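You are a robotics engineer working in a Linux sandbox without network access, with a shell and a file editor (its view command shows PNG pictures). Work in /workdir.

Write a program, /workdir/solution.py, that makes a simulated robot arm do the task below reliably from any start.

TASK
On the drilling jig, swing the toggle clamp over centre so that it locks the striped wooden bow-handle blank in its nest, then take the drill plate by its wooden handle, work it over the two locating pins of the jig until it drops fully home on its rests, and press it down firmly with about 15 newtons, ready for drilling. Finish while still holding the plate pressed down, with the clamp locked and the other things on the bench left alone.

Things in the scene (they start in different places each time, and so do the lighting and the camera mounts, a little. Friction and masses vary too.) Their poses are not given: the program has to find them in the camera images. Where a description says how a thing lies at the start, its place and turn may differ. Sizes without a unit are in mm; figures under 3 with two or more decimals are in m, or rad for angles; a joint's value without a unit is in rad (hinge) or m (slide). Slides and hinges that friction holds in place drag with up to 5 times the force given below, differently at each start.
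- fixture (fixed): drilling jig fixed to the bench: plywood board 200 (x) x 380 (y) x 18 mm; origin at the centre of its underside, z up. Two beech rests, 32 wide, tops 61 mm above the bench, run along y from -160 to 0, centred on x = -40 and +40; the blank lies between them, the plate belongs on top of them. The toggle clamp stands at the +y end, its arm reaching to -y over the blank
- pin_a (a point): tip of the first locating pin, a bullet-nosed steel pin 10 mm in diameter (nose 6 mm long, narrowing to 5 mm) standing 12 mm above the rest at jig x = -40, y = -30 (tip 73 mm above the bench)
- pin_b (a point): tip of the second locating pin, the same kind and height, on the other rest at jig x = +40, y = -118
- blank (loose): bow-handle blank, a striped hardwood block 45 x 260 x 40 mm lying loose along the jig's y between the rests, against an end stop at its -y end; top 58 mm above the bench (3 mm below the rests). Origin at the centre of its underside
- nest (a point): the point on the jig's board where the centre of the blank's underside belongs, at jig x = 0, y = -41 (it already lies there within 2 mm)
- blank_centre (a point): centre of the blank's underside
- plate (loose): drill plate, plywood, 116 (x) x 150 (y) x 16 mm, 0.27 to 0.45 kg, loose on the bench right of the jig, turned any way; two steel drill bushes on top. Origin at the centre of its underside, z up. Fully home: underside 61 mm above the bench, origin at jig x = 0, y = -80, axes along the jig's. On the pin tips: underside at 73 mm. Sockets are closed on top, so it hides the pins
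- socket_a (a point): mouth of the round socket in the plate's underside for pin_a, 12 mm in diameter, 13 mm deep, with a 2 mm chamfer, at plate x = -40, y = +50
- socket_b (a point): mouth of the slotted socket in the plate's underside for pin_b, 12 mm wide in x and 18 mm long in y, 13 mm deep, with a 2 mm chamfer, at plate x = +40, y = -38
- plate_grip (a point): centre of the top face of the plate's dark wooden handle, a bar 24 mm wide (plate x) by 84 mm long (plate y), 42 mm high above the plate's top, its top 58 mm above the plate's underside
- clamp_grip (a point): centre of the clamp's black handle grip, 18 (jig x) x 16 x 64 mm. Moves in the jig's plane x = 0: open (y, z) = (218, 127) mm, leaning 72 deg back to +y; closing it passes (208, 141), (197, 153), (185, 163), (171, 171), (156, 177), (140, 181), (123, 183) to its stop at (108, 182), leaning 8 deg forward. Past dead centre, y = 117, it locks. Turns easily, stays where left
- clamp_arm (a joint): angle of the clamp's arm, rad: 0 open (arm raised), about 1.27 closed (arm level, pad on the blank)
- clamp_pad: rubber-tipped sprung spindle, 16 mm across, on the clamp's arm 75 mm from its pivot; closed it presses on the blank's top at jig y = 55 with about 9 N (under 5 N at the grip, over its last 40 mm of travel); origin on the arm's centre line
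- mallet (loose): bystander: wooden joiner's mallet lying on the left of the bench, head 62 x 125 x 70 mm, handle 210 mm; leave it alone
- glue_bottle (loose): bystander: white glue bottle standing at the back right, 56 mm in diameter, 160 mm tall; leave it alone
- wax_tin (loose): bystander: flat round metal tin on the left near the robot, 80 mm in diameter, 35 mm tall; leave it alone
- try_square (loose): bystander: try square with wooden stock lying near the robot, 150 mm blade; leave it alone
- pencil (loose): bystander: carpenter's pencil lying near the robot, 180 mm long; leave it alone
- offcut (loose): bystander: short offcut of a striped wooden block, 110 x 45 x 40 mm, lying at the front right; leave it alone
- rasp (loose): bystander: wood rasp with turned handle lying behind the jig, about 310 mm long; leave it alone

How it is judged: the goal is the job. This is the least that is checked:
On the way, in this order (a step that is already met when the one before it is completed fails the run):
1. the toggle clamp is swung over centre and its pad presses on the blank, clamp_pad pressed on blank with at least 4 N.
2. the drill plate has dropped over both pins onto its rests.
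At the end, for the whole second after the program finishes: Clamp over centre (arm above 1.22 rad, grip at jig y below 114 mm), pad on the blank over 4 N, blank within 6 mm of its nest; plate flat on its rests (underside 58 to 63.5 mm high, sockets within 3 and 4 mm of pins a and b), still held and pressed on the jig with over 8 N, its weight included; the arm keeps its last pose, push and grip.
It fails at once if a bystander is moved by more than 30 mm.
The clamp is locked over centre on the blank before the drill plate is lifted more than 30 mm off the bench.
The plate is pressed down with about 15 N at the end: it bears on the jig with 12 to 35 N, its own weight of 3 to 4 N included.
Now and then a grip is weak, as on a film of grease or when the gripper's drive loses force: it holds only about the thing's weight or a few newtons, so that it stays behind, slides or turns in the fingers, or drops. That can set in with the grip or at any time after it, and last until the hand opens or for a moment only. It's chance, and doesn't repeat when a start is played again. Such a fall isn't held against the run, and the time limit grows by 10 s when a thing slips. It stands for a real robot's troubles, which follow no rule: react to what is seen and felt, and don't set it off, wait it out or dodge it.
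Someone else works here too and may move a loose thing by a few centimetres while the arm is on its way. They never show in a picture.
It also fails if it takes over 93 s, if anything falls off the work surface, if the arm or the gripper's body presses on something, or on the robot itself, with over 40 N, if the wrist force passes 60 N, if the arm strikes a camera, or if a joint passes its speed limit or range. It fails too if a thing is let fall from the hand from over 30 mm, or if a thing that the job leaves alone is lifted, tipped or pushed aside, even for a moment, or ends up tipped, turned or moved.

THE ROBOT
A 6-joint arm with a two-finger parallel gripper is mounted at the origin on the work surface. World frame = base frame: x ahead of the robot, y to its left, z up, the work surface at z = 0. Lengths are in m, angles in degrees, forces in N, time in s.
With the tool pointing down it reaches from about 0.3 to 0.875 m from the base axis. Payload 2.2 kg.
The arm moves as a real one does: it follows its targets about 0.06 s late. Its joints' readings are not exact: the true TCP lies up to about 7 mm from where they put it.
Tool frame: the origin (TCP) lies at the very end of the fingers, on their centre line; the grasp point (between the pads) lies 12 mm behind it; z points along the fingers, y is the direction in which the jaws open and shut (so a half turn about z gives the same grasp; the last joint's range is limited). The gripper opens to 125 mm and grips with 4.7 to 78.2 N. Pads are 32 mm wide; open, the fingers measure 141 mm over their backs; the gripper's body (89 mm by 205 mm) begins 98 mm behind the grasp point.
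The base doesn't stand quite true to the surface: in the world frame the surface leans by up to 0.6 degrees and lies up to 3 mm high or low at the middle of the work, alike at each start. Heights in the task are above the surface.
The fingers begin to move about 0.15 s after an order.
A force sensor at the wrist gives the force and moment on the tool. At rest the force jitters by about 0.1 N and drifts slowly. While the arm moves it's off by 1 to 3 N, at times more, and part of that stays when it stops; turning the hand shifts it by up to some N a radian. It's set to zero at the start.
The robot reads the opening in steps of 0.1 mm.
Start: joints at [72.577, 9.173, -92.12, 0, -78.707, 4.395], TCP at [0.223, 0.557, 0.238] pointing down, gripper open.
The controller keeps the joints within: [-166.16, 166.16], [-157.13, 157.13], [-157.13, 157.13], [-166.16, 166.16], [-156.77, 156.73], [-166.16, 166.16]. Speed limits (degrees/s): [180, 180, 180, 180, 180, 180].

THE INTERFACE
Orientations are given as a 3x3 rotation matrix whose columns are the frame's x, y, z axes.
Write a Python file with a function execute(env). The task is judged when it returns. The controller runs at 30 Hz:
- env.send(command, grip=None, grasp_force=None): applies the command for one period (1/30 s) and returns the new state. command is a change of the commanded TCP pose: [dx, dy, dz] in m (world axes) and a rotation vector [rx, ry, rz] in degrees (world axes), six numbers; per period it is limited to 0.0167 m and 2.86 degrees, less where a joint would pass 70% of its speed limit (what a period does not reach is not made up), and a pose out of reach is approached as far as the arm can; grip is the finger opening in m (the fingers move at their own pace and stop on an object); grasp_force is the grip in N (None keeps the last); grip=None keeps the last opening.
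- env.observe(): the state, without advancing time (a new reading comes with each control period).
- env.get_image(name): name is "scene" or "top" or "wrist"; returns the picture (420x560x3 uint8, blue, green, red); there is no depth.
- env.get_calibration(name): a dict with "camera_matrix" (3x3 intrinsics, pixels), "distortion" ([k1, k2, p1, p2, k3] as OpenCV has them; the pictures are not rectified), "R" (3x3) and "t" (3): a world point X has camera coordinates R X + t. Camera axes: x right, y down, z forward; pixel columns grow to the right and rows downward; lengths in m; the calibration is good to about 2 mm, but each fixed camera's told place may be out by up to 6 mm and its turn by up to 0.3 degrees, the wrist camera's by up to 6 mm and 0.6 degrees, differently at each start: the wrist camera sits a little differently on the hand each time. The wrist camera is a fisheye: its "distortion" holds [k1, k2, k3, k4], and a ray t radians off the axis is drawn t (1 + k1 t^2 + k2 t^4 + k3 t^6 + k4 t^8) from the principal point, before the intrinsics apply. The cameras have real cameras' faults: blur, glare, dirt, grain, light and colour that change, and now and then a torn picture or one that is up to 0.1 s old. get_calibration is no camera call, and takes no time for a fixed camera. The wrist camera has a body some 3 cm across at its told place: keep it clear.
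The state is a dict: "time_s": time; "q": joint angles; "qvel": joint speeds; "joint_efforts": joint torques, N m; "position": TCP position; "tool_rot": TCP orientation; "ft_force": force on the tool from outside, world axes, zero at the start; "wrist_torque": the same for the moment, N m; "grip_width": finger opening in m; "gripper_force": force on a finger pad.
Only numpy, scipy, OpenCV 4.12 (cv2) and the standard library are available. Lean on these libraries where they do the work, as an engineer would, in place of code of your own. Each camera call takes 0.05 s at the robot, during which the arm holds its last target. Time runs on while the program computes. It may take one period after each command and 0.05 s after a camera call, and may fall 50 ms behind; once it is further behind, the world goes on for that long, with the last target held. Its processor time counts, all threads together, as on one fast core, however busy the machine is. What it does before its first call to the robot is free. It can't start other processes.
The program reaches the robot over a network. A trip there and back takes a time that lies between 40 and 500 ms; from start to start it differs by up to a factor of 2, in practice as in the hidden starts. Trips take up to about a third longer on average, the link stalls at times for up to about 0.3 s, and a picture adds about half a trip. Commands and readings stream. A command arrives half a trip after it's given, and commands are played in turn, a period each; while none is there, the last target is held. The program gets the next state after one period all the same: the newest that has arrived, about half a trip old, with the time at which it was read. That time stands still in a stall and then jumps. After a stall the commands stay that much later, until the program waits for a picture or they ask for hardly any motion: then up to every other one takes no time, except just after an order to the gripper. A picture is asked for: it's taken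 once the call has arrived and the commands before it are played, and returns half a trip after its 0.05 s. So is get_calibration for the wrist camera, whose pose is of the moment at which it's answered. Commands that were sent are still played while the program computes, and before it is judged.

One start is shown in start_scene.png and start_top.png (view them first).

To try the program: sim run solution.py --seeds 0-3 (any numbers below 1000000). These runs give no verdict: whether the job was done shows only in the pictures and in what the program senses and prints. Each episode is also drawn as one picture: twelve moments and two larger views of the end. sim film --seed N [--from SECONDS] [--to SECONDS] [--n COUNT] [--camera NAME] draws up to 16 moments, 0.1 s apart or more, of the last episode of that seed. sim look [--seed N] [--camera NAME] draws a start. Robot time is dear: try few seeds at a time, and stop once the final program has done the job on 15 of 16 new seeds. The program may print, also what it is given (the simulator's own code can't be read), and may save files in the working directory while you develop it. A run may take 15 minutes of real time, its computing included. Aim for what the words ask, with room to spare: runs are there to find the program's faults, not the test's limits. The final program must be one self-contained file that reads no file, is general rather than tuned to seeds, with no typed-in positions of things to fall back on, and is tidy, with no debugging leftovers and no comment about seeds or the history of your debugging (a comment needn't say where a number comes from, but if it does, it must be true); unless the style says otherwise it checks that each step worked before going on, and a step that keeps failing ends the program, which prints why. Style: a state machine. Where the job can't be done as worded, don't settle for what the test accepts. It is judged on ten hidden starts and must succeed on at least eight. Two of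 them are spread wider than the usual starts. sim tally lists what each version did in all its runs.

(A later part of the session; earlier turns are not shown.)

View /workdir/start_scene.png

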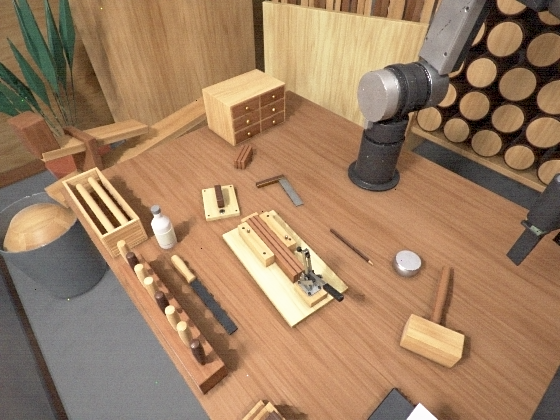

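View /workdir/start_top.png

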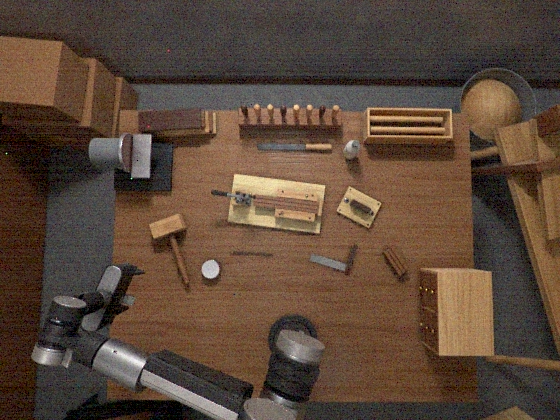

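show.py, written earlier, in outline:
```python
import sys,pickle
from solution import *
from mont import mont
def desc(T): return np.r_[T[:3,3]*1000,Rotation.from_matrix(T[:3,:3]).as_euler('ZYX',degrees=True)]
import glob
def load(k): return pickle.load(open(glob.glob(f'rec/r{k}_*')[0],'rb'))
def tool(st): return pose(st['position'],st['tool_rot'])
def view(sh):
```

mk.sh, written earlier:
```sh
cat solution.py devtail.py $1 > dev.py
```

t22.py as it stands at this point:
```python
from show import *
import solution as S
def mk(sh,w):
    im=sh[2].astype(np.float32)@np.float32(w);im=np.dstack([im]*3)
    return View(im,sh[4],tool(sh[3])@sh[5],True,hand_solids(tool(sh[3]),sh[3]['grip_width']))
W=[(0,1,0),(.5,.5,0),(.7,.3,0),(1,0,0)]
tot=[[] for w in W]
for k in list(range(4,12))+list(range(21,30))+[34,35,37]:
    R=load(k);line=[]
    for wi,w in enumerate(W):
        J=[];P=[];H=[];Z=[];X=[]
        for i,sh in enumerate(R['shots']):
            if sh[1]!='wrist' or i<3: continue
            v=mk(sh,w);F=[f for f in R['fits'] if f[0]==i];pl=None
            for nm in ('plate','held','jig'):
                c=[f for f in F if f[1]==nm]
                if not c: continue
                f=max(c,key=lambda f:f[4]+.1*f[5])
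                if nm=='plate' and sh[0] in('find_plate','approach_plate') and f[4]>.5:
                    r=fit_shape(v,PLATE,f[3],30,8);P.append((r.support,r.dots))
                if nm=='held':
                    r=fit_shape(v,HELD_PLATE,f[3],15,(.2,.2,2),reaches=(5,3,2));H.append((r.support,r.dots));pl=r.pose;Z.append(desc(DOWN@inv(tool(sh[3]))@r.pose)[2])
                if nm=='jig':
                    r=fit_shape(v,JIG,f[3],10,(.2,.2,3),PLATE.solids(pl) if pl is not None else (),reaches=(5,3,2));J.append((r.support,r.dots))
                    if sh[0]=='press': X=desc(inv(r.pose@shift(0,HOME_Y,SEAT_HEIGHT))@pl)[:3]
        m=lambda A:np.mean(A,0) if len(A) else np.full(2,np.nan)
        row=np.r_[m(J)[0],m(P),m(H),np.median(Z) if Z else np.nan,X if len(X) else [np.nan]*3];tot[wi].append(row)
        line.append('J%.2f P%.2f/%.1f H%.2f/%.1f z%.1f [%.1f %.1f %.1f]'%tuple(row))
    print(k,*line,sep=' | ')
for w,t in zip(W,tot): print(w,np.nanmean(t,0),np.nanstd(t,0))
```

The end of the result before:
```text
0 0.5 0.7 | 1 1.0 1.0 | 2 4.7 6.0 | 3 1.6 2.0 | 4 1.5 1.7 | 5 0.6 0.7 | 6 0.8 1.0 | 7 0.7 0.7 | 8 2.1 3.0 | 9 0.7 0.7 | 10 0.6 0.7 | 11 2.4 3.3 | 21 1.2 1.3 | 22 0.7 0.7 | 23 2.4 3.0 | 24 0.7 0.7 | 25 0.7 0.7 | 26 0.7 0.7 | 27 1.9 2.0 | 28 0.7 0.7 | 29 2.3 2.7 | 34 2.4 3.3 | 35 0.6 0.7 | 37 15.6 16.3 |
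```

```bash
cd /workdir && sh mk.sh; sim run dev.py --seeds 506 2>&1 | tail -18; python3 show.py 38 fits | cut -c1-200
```

```text
seed 506: ran (35.73 s, 3.77 s of it while the program computed)
  peaks (forces smoothed over 0.04 s; joint_speed as a share of its limit): {'wrist_N': 16.68, 'joint_speed': 0.26}; upsets: ['plate was moved 34 mm at 23.6 s']
  printed:
     21.2 s  clamp locked: its grip is seen at y = 108 mm
     25.2 s  the wrist camera doesn't show the plate
     28.0 s  the wrist camera doesn't show the plate
     30.7 s  the wrist camera doesn't show the plate
     33.5 s  giving up: the wrist camera doesn't show the plate, 4 times
    survey@0.1 inspect_clamp@0.1 grip_clamp@5.7 swing_clamp@11.5 inspect_clamp@18.1 find_plate@21.2 find_plate@25.2 find_plate@28.0 find_plate@30.7 bottle (array([ 0.71, -0.26]), array([0.02, 0.02]))
    rec/r38_25463.pkl
seed 506 drawn, picture: /workdir/pics/film_82_506.png
1 run
2 inspect_clamp 5.7 fingers [453.37  41.4  266.97  86.91   0.07 179.63] rel [ 2.75 -1.36 -6.79  0.13 -0.08 -0.23] 1.0 0
2 inspect_clamp 5.7 jig [541.12   8.25  -2.81  -2.72  -0.02   0.06] rel [  87.32  -25.91 -263.2     0.23    0.12    0.04] 0.96 1
3 grip_clamp 8.9 jig [544.2    6.99  -1.77  -2.63  -0.02   0.06] rel [   1.17 -219.31 -202.33    0.07    0.18   -0.04] 0.79 0
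4 inspect_clamp 21.2 jig [541.34   8.1   -3.65  -2.65  -0.06   0.15] rel [  84.65  -28.99 -261.88   -0.04    0.07    0.07] 0.96 0
5 find_plate 25.2 plate [ 499.19 -459.2    -2.19   70.12   -1.18   -0.24] rel [  12.61   26.08 -222.37  178.08   -1.31   -0.24] 0.23 0
5 find_plate 25.2 plate [ 492.07 -479.24   -3.24   71.01    2.48    0.76] rel [  33.87   25.49 -223.48  178.96    2.35    0.75] 0.61 1
5 find_plate 25.2 plate [ 321.49 -452.21   23.9   137.3    -4.57   -0.85] rel [  60.79 -145.12 -196.41 -114.74   -4.62   -0.97] 0.29 0
5 find_plate 25.2 plate [ 352.2  -454.19   52.38  137.05    5.08    1.91] rel [  53.27 -115.29 -167.91 -115.      5.03    1.8 ] 0.29 0
5 find_plate 25.2 plate [ 505.   -483.94   -2.74   70.86    3.01    2.56] rel [  34.35   39.24 -222.98  178.82    2.88    2.56] 0.4 1
5 find_plate 25.2 plate [ 316.15 -464.85   29.18  142.26   -2.53   15.63] rel [  74.47 -146.3  -191.16 -109.78   -2.57   15.5 ] 0.29 1
5 find_plate 25.2 plate [ 331.32 -469.25   52.95  143.34   -0.86   15.84] rel [  74.03 -130.52 -167.39 -108.71   -0.9    15.72] 0.27 1
5 find_plate 25.2 plate [ 491.59 -479.02    5.33   70.88    3.65   16.25] rel [  33.82   24.96 -214.91  178.83    3.52   16.25] 0.6 0
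5 find_plate 25.2 plate [ 359.   -420.56   27.82  129.73   -2.13  -14.02] rel [  19.13 -119.19 -192.4  -122.31   -2.2   -14.14] 0.27 0
5 find_plate 25.2 plate [ 381.47 -417.17   47.8   128.76    2.22  -13.49] rel [   9.02  -98.86 -172.39 -123.29    2.15  -13.6 ] 0.28 0
5 find_plate 25.2 plate [ 512.67 -485.86   -3.72   71.45    2.11  -18.73] rel [  33.81   47.12 -223.95  179.4     1.98  -18.73] 0.39 0
5 find_plate 25.2 plate [ 358.2  -459.58   55.43  136.3    12.9     1.31] rel [  56.56 -107.92 -164.87 -115.77   12.85    1.19] 0.3 0
5 find_plate 25.2 plate [ 376.35 -457.68   76.27  136.44   14.37    0.96] rel [  49.21  -91.24 -144.01 -115.64   14.32    0.84] 0.28 0
5 find_plate 25.2 plate [ 504.22 -484.52    5.91   71.26    5.      2.72] rel [  35.16   38.67 -214.33  179.21    4.87    2.71] 0.31 1
5 find_plate 25.2 plate [ 296.87 -445.21   18.23  140.42  -23.35   -8.14] rel [  61.71 -170.7  -202.08 -111.58  -23.4    -8.27] 0.25 1
5 find_plate 25.2 plate [ 326.59 -441.82   49.83  135.22  -17.57   -4.71] rel [  49.39 -143.46 -170.46 -116.79  -17.63   -4.83] 0.19 1
5 find_plate 25.2 plate [ 510.81 -478.12  -40.62   71.54   -6.97   -2.33] rel [  26.94   42.98 -260.84  179.49   -7.1    -2.34] 0.1 2
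6 find_plate 28.0 plate [ 498.89 -458.16   -4.06   71.09   -1.37    0.22] rel [  11.3    25.51 -244.27  179.07   -1.51    0.22] 0.23 0
6 find_plate 28.0 plate [ 491.53 -478.38   -4.09   70.79    2.52    0.8 ] rel [  32.8    24.75 -244.35  178.78    2.38    0.81] 0.61 1
6 find_plate 28.0 plate [ 329.62 -453.1    28.48  137.05    2.21    2.32] rel [  58.82 -137.05 -211.83 -114.97    2.15    2.2 ] 0.29 0
6 find_plate 28.0 plate [ 344.62 -455.88   49.49  135.98    5.14    0.38] rel [  56.88 -121.93 -190.82 -116.05    5.08    0.26] 0.27 0
6 find_plate 28.0 plate [ 363.85 -610.16   54.99  168.38   -0.35   -0.24] rel [ 197.71  -56.   -185.66  -83.63   -0.34   -0.38] 0.26 0
6 find_plate 28.0 plate [ 317.18 -451.16   16.71  142.52   -3.75   15.61] rel [  60.79 -149.49 -223.6  -109.49   -3.8    15.48] 0.32 0
6 find_plate 28.0 plate [ 320.88 -465.07   36.35  143.06   -1.07   15.68] rel [  72.92 -141.66 -203.99 -108.95   -1.12   15.56] 0.32 1
6 find_plate 28.0 plate [ 367.14 -613.88   69.09 -174.89  -10.09   20.11] rel [ 200.26  -51.73 -171.56  -66.88  -10.04   19.98] 0.18 3
6 find_plate 28.0 plate [ 335.78 -441.65   22.95  128.72    0.51  -14.74] rel [  46.02 -134.73 -217.33 -123.29    0.43  -14.85] 0.25 0
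6 find_plate 28.0 plate [ 370.57 -425.58   46.36  129.34    3.31  -13.71] rel [  20.04 -106.6  -193.86 -122.69    3.23  -13.82] 0.2 0
6 find_plate 28.0 plate [ 381.06 -594.77   68.84  169.96    1.57  -18.43] rel [ 177.78  -44.38 -171.76  -82.06    1.59  -18.56] 0.29 1
6 find_plate 28.0 plate [ 355.51 -449.79   41.8   134.96   13.72   -0.2 ] rel [  47.71 -113.44 -198.48 -117.09   13.65   -0.32] 0.26 0
6 find_plate 28.0 plate [ 369.1  -461.99   73.99  136.38   17.06    1.91] rel [  55.2   -96.76 -166.31 -115.67   17.      1.78] 0.29 0
6 find_plate 28.0 plate [ 384.87 -596.98   73.5   175.32    7.49   -0.15] rel [ 178.72  -40.08 -167.11  -76.72    7.52   -0.29] 0.26 1
6 find_plate 28.0 plate [ 304.49 -443.45   22.11  138.1   -18.84    0.26] rel [  57.38 -163.93 -218.19 -113.88  -18.9     0.13] 0.29 1
6 find_plate 28.0 plate [ 320.03 -444.32   43.91  138.34  -16.59   -5.86] rel [  53.47 -148.88 -196.38 -113.64  -16.65   -5.98] 0.23 1
6 find_plate 28.0 plate [ 343.14 -638.11   53.64 -179.54  -18.04  -14.65] rel [ 230.68  -67.07 -187.08  -71.51  -18.01  -14.79] 0.2 3
7 find_plate 30.7 plate [ 498.88 -458.74   -4.17   70.97   -1.58    0.46] rel [  11.9    25.71 -264.37  178.95   -1.71    0.46] 0.22 0
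7 find_plate 30.7 plate [ 491.62 -478.31   -3.48   70.89    2.21    0.47] rel [  32.76   24.85 -263.72  178.87    2.09    0.47] 0.64 1
7 find_plate 30.7 plate [ 347.84 -451.54   52.19  136.49    4.24    2.16] rel [  51.8  -120.18 -208.1  -115.54    4.18    2.05] 0.24 0
7 find_plate 30.7 plate [ 328.3  -452.12   28.71  136.3     1.23    1.95] rel [  58.34 -138.58 -231.59 -115.72    1.18    1.83] 0.27 0
7 find_plate 30.7 plate [ 491.62 -478.19   -2.28   70.88    2.21    0.52] rel [  32.65   24.81 -262.53  178.86    2.08    0.53] 0.64 1
7 find_plate 30.7 plate [ 326.32 -467.2    42.79  143.58    3.06   15.96] rel [  73.32 -135.8  -217.54 -108.45    3.02   15.84] 0.29 1
7 find_plate 30.7 plate [ 322.44 -449.95   21.2   142.76   -2.19   15.9 ] rel [  58.06 -144.82 -239.1  -109.25   -2.24   15.78] 0.27 0
7 find_plate 30.7 plate [ 491.33 -477.42    4.58   70.38    2.44   16.28] rel [  32.02   24.3  -255.67  178.36    2.31   16.28] 0.61 1
7 find_plate 30.7 plate [ 365.81 -444.66   64.23  138.97    7.47  -18.15] rel [  39.74 -105.21 -196.02 -113.07    7.42  -18.27] 0.1 1
7 find_plate 30.7 plate [ 360.98 -409.64   21.34  131.25   -1.13  -15.63] rel [   7.83 -120.61 -238.84 -120.77   -1.2   -15.74] 0.23 0
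7 find_plate 30.7 plate [ 511.48 -485.25   -8.06   70.75    1.87  -16.87] rel [  33.22   45.88 -268.31  178.73    1.74  -16.87] 0.48 1
7 find_plate 30.7 plate [ 369.55 -456.73   72.65  135.71   16.03    0.18] rel [  50.08  -97.92 -187.63 -116.34   15.97    0.06] 0.24 0
7 find_plate 30.7 plate [ 348.79 -456.62   44.91  135.62   13.31    0.57] rel [  56.33 -117.7  -215.38 -116.42   13.25    0.46] 0.25 0
7 find_plate 30.7 plate [ 491.4  -478.69   -1.83   71.11    2.92    0.44] rel [  33.19   24.76 -262.08  179.09    2.79    0.45] 0.64 1
7 find_plate 30.7 plate [ 321.61 -436.1    64.63  146.23  -27.61   -9.69] rel [  45.24 -149.89 -195.64 -105.73  -27.64   -9.83] 0.18 1
7 find_plate 30.7 plate [ 298.96 -437.43   18.52  135.96  -24.41    1.08] rel [  53.4  -171.02 -241.76 -116.01  -24.47    0.95] 0.29 1
7 find_plate 30.7 plate [ 492.36 -476.63   -5.04   70.26   -0.5     1.1 ] rel [  30.93   25.04 -265.28  178.24   -0.63    1.11] 0.52 0
8 find_plate 33.5 plate [ 497.18 -464.66    5.99   69.88    5.8    -1.93] rel [  17.88   25.73 -274.24  177.86    5.66   -1.91] 0.25 0
8 find_plate 33.5 plate [ 492.12 -477.72   -0.58   70.19    1.83   -0.58] rel [  31.84   24.94 -280.85  178.17    1.68   -0.56] 0.6 1
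8 find_plate 33.5 plate [ 343.43 -454.2    54.68  136.57    3.34    1.07] rel [  55.5  -123.73 -225.6  -115.46    3.26    0.95] 0.19 0
8 find_plate 33.5 plate [ 330.8  -451.71   32.91  137.77    2.04    3.32] rel [  56.98 -136.52 -247.37 -114.26    1.96    3.2 ] 0.26 0
8 find_plate 33.5 plate [ 342.15 -645.68    1.6    -3.93   -6.82    1.2 ] rel [ 237.89  -65.87 -279.15  104.03   -6.83    1.35] 0.33 1
8 find_plate 33.5 plate [ 321.61 -451.96   28.32  142.26   -3.81   14.37] rel [  60.04 -145.18 -251.96 -109.75   -3.87   14.24] 0.23 0
8 find_plate 33.5 plate [ 315.86 -451.52   18.17  143.77   -3.78   16.59] rel [  61.38 -150.79 -262.12 -108.24   -3.84   16.46] 0.27 0
8 find_plate 33.5 plate [ 346.54 -627.37   19.87    6.21   -1.61   24.97] rel [ 219.17  -67.34 -260.84  114.18   -1.65   25.11] 0.15 2
8 find_plate 33.5 plate [ 373.05 -414.07   51.03  134.36    2.    -16.99] rel [   8.18 -107.95 -229.14 -117.67    1.92  -17.11] 0.19 0
8 find_plate 33.5 plate [ 350.25 -419.46   24.3   135.3     0.06  -16.57] rel [  20.28 -127.98 -255.89 -116.72   -0.02  -16.69] 0.22 0
8 find_plate 33.5 plate [ 328.2  -658.03   -1.16    4.9     5.09   -6.99] rel [ 253.94  -75.32 -281.95  112.89    5.05   -6.85] 0.25 1
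8 find_plate 33.5 plate [ 362.36 -462.88   70.75  137.16   18.78    1.47] rel [  57.95 -103.05 -209.54 -114.9    18.71    1.34] 0.27 0
8 find_plate 33.5 plate [ 345.   -459.82   43.64  137.04   15.27    1.44] rel [  60.33 -120.51 -236.66 -115.02   15.19    1.31] 0.24 0
8 find_plate 33.5 plate [ 335.94 -643.77   32.      3.02   12.06    3.97] rel [ 238.07  -72.35 -248.75  111.03   12.03    4.11] 0.25 2
8 find_plate 33.5 plate [ 315.04 -443.14   47.61  141.19  -20.53   -9.01] rel [  53.72 -154.16 -232.65 -110.78  -20.6    -9.15] 0.14 1
8 find_plate 33.5 plate [ 300.98 -442.16   25.48  140.53  -21.63   -3.08] rel [  57.08 -167.83 -254.79 -111.44  -21.7    -3.21] 0.19 1
8 find_plate 33.5 plate [ 360.55 -641.55   23.59    9.83  -18.83    4.12] rel [ 228.34  -49.64 -257.15  117.76  -18.88    4.26] 0.18 3
```

```bash
cd /workdir && cat > t24.py <<'EOF'
from show import *
R=load(38);ims=[]
for i in (5,8):
    sh=R['shots'][i];c=(220,130,360,250)
    z=lambda x:cv2.resize(x[c[1]:c[3],c[0]:c[2]],None,fx=4.2,fy=4.2,interpolation=cv2.INTER_CUBIC)
    ims+=[z(sh[2]),z(np.dstack([sh[2][...,0]]*3)),draw(R,i,4.2,c)]
mont(ims,'pics/a.png',3)
raw=np.array(R['shots'][5][-1],float)[:,130:250,220:360];print(raw.std(0,ddof=1).mean((0,1)))
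EOF
python3 t24.py
```

View /workdir/pics/a.png

```text
[13.37  5.96  3.28]
```

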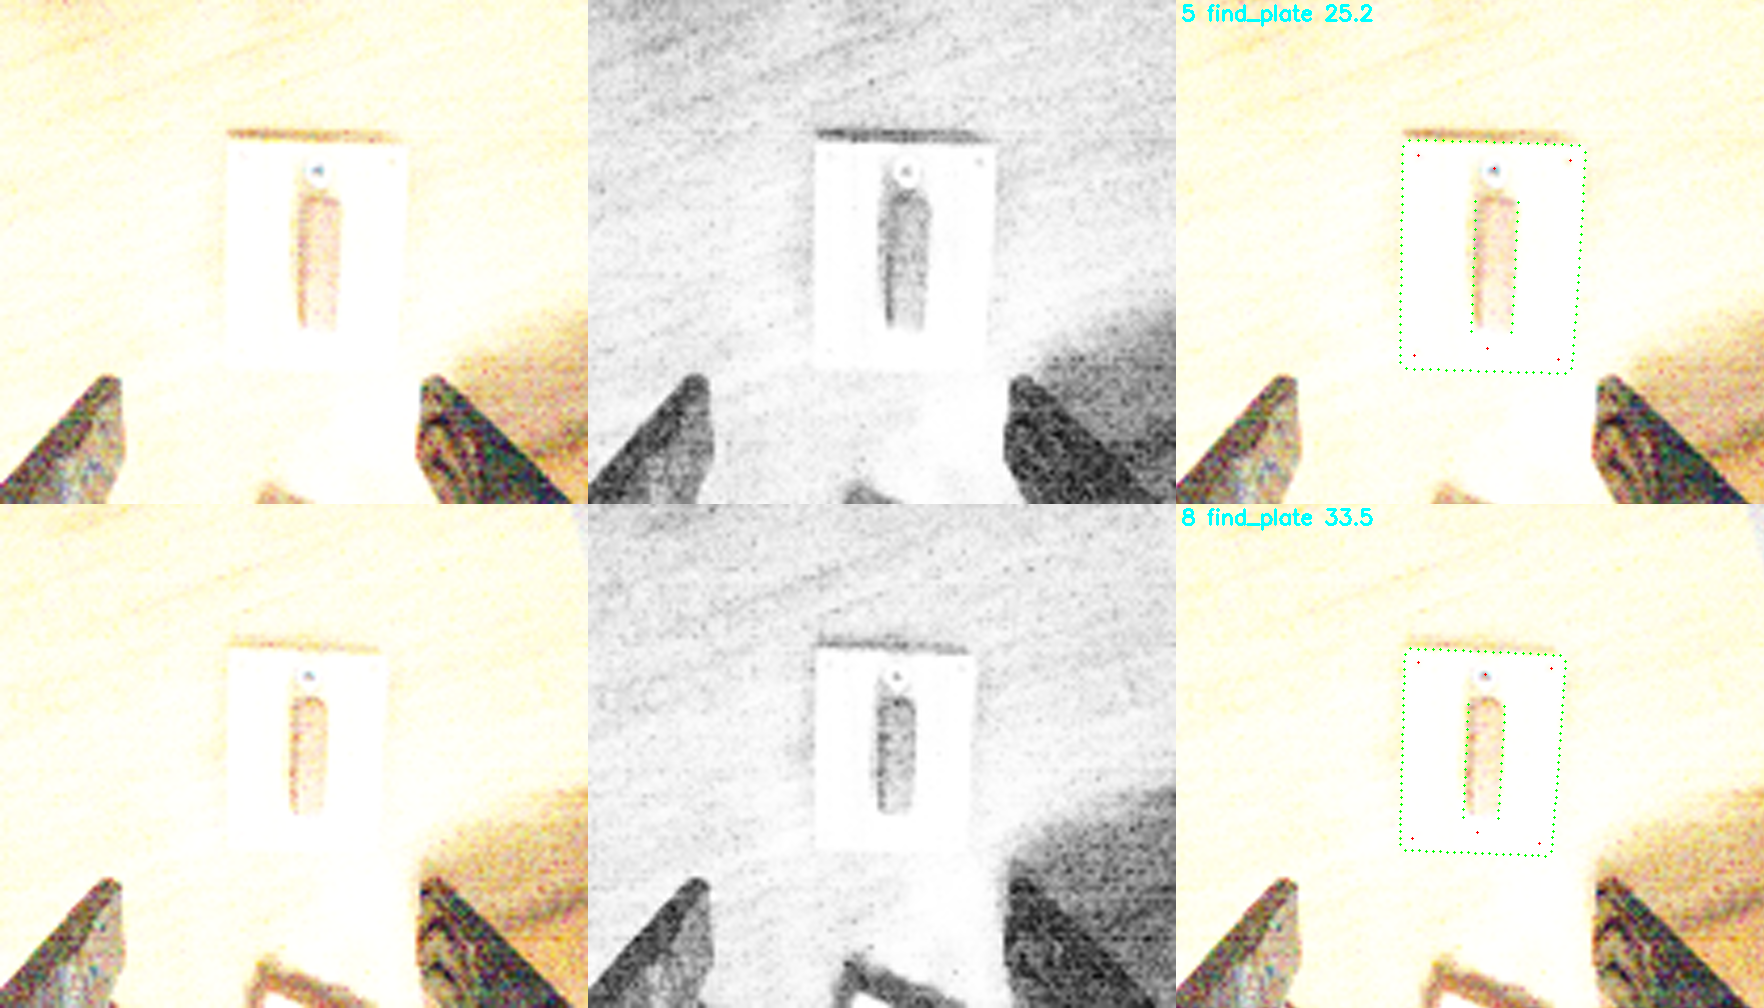

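```bash
cd /workdir && python3 - <<'EOF'
s=open('t22.py').read()
s=s.replace("im=sh[2].astype(np.float32)@np.float32(w);","im=w(sh[2].astype(np.float32));")
s=s.replace("W=[(0,1,0),(.5,.5,0),(.7,.3,0),(1,0,0)]","""W=[lambda a:a[...,:2].mean(2),lambda a:(a+2*(a-215).clip(0))[...,:2].mean(2),lambda a:(a+4*(a-225).clip(0))[...,:2].mean(2),lambda a:(a+160*(a/255)**12)[...,:2].mean(2)]""")
s=s.replace("[34,35,37]","[34,35,37,38]").replace("print(w,np","print(np")
open('t25.py','w').write(s)
EOF
python3 t25.py
```

```text
4 | J0.99 P1.00/5.5 H0.82/3.0 z-23.6 [1.4 -0.5 1.5] | J0.99 P1.00/5.5 H0.83/3.0 z-23.8 [1.6 -0.4 2.4] | J0.99 P1.00/5.5 H0.82/3.0 z-23.7 [1.5 -0.3 2.8] | J0.99 P1.00/5.5 H0.83/3.0 z-23.7 [1.5 -0.4 2.5]
5 | J1.00 P0.93/4.5 H0.71/3.0 z-23.7 [1.8 -0.3 0.7] | J1.00 P0.93/4.5 H0.71/3.0 z-23.7 [1.8 -0.3 0.7] | J1.00 P0.93/4.5 H0.71/3.0 z-23.7 [1.8 -0.3 0.7] | J1.00 P0.93/4.5 H0.71/3.0 z-23.6 [1.8 -0.3 0.8]
6 | J1.00 P0.95/4.5 H0.81/3.0 z-25.9 [1.3 -0.1 -0.5] | J1.00 P0.99/5.5 H0.83/3.0 z-25.8 [1.1 -0.1 -0.1] | J1.00 P0.99/5.5 H0.80/3.0 z-25.9 [1.1 -0.1 -0.4] | J1.00 P0.99/5.5 H0.83/3.0 z-25.8 [1.1 -0.3 0.1]
7 | J0.99 P0.98/4.5 H0.87/3.0 z-24.9 [1.3 0.0 0.1] | J0.99 P1.00/5.5 H0.91/3.0 z-24.9 [1.3 -0.2 0.6] | J0.99 P1.00/5.5 H0.90/3.0 z-25.0 [1.3 -0.3 1.0] | J0.99 P1.00/5.5 H0.91/3.0 z-25.0 [1.4 -0.1 0.7]
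8 | J1.00 P0.94/3.0 H0.77/3.0 z-25.2 [2.1 0.3 -0.1] | J1.00 P0.95/4.0 H0.76/3.0 z-25.1 [1.9 0.3 0.5] | J1.00 P0.95/4.0 H0.75/3.0 z-25.2 [1.8 0.3 0.4] | J1.00 P0.95/4.0 H0.76/3.0 z-25.1 [1.9 0.1 0.6]
9 | J1.00 P0.96/5.0 H0.85/3.0 z-22.8 [1.4 0.1 1.0] | J1.00 P0.98/5.0 H0.84/3.0 z-22.8 [1.3 -0.5 1.9] | J1.00 P0.96/5.0 H0.84/3.0 z-22.8 [1.3 -0.8 2.2] | J1.00 P0.97/5.0 H0.86/3.0 z-22.9 [1.4 -0.9 2.1]
10 | J1.00 P0.84/4.8 H0.73/3.0 z-22.6 [1.0 0.4 1.3] | J1.00 P0.85/5.0 H0.74/3.0 z-22.5 [1.0 0.6 1.8] | J1.00 P0.85/5.2 H0.73/3.0 z-22.6 [1.0 1.0 1.5] | J1.00 P0.85/5.0 H0.75/3.0 z-22.5 [1.0 0.4 2.2]
11 | J0.99 P0.88/5.2 H0.86/3.7 z-26.0 [-0.1 -0.4 1.4] | J0.99 P0.88/5.2 H0.86/3.7 z-25.9 [-0.1 -0.4 1.4] | J0.99 P0.88/5.2 H0.86/3.7 z-26.0 [-0.1 -0.4 1.4] | J0.99 P0.88/5.2 H0.86/3.7 z-25.8 [-0.1 -0.4 1.4]
21 | J1.00 P0.97/3.5 H0.81/3.0 z-24.9 [1.2 0.2 1.5] | J0.99 P0.97/4.5 H0.81/3.0 z-24.9 [1.3 -0.2 2.0] | J0.99 P0.97/5.0 H0.81/3.0 z-25.0 [1.5 -0.3 2.4] | J0.98 P0.97/5.5 H0.81/3.0 z-25.0 [1.2 -0.3 2.2]
22 | J1.00 P0.99/5.0 H0.80/2.8 z-24.3 [1.6 0.2 0.7] | J1.00 P0.99/5.0 H0.79/2.8 z-24.3 [1.8 0.2 1.3] | J1.00 P0.99/5.0 H0.78/2.8 z-24.3 [1.8 0.2 1.6] | J1.00 P0.99/5.0 H0.79/2.8 z-24.3 [1.8 0.1 1.5]
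23 | J0.99 P0.99/5.5 H0.84/3.0 z-26.9 [1.4 0.2 0.2] | J0.99 P0.99/5.5 H0.84/3.0 z-26.8 [1.4 0.3 1.1] | J0.99 P0.99/5.5 H0.85/3.0 z-26.8 [1.3 0.3 1.4] | J0.99 P0.99/5.5 H0.85/3.0 z-26.8 [1.4 0.1 1.3]
24 | J1.00 P0.95/5.0 H0.80/3.0 z-27.5 [1.1 -0.3 -0.5] | J1.00 P0.99/5.0 H0.81/3.0 z-27.6 [1.0 -0.3 -0.1] | J1.00 P1.00/5.5 H0.80/3.0 z-27.6 [1.0 -0.3 -0.1] | J1.00 P1.00/5.5 H0.83/3.0 z-27.7 [1.0 -0.3 0.2]
25 | J1.00 P1.00/4.0 H0.80/3.0 z-25.5 [1.6 -0.0 0.3] | J1.00 P1.00/5.5 H0.80/3.0 z-25.7 [1.6 0.2 0.7] | J0.99 P1.00/5.5 H0.80/3.0 z-25.7 [1.4 0.2 0.3] | J1.00 P1.00/5.5 H0.81/3.0 z-25.8 [1.5 0.0 1.0]
26 | J1.00 P0.97/4.5 H0.84/3.0 z-29.9 [0.7 -0.4 -0.0] | J1.00 P0.99/5.0 H0.84/3.0 z-29.9 [0.7 -0.5 1.2] | J1.00 P0.99/5.5 H0.85/3.0 z-30.0 [0.8 -0.5 1.6] | J1.00 P0.99/5.5 H0.84/3.0 z-30.0 [0.8 -0.5 1.5]
27 | J1.00 P1.00/4.0 H0.92/3.0 z-29.2 [2.3 0.2 -1.8] | J0.99 P0.99/4.5 H0.94/3.0 z-29.3 [2.1 -0.2 -1.1] | J0.99 P1.00/4.5 H0.94/3.0 z-29.4 [1.9 -0.3 -0.8] | J0.99 P1.00/4.5 H0.95/3.0 z-29.3 [2.1 -0.3 -0.8]
28 | J1.00 P0.95/4.3 H0.77/2.9 z-29.7 [1.3 -0.3 -1.9] | J1.00 P0.99/5.0 H0.88/3.0 z-29.4 [1.0 -0.3 -1.2] | J1.00 P0.99/5.0 H0.90/3.0 z-29.3 [0.8 -0.3 -0.7] | J1.00 P0.99/5.0 H0.90/3.0 z-29.3 [0.9 -0.2 -0.8]
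29 | J1.00 P1.00/5.0 H0.80/3.0 z-25.8 [1.5 -0.4 -0.4] | J1.00 P1.00/5.0 H0.81/3.0 z-26.0 [1.8 -0.7 0.3] | J0.99 P1.00/5.0 H0.80/3.0 z-26.0 [1.4 -0.8 0.4] | J0.99 P1.00/5.0 H0.82/3.0 z-26.0 [1.8 -0.8 0.6]
34 | J1.00 P0.91/4.2 H0.80/2.5 z-28.8 [1.2 -0.7 -1.4] | J1.00 P0.99/5.2 H0.82/3.0 z-28.8 [1.4 -1.2 -0.2] | J1.00 P0.99/5.2 H0.86/3.0 z-28.8 [1.3 -1.3 0.3] | J1.00 P0.99/5.2 H0.87/3.0 z-28.8 [1.4 -1.2 0.2]
35 | J0.97 P0.91/2.0 H0.71/2.7 z-24.4 [0.2 -0.5 0.9] | J0.98 P0.98/3.5 H0.77/2.8 z-24.3 [0.3 -0.4 2.1] | J0.99 P0.98/4.5 H0.78/2.8 z-24.3 [0.2 -0.5 2.4] | J0.99 P0.98/4.5 H0.79/2.8 z-24.3 [0.2 -0.5 2.4]
37 | J0.94 Pnan/nan Hnan/nan znan [nan nan nan] | J0.96 Pnan/nan Hnan/nan znan [nan nan nan] | J0.96 Pnan/nan Hnan/nan znan [nan nan nan] | J0.98 Pnan/nan Hnan/nan znan [nan nan nan]
38 | J0.88 P0.62/1.0 Hnan/nan znan [nan nan nan] | J0.88 P0.87/1.0 Hnan/nan znan [nan nan nan] | J0.92 P0.90/1.0 Hnan/nan znan [nan nan nan] | J0.92 P0.93/1.0 Hnan/nan znan [nan nan nan]
[  0.99   0.94   4.25   0.81   2.98 -25.87   1.28  -0.12   0.16] [0.03 0.08 1.11 0.05 0.21 2.18 0.55 0.33 1.04]
[  0.99   0.97   4.75   0.82   3.01 -25.88   1.27  -0.22   0.8 ] [0.03 0.05 1.   0.05 0.17 2.19 0.55 0.39 1.01]
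[  0.99   0.97   4.89   0.82   3.01 -25.89   1.21  -0.23   0.97] [0.02 0.04 0.99 0.06 0.17 2.18 0.52 0.47 1.06]
[  0.99   0.97   4.9    0.83   3.01 -25.88   1.26  -0.3    1.03] [0.02 0.04 0.99 0.06 0.17 2.17 0.55 0.39 0.99]
```

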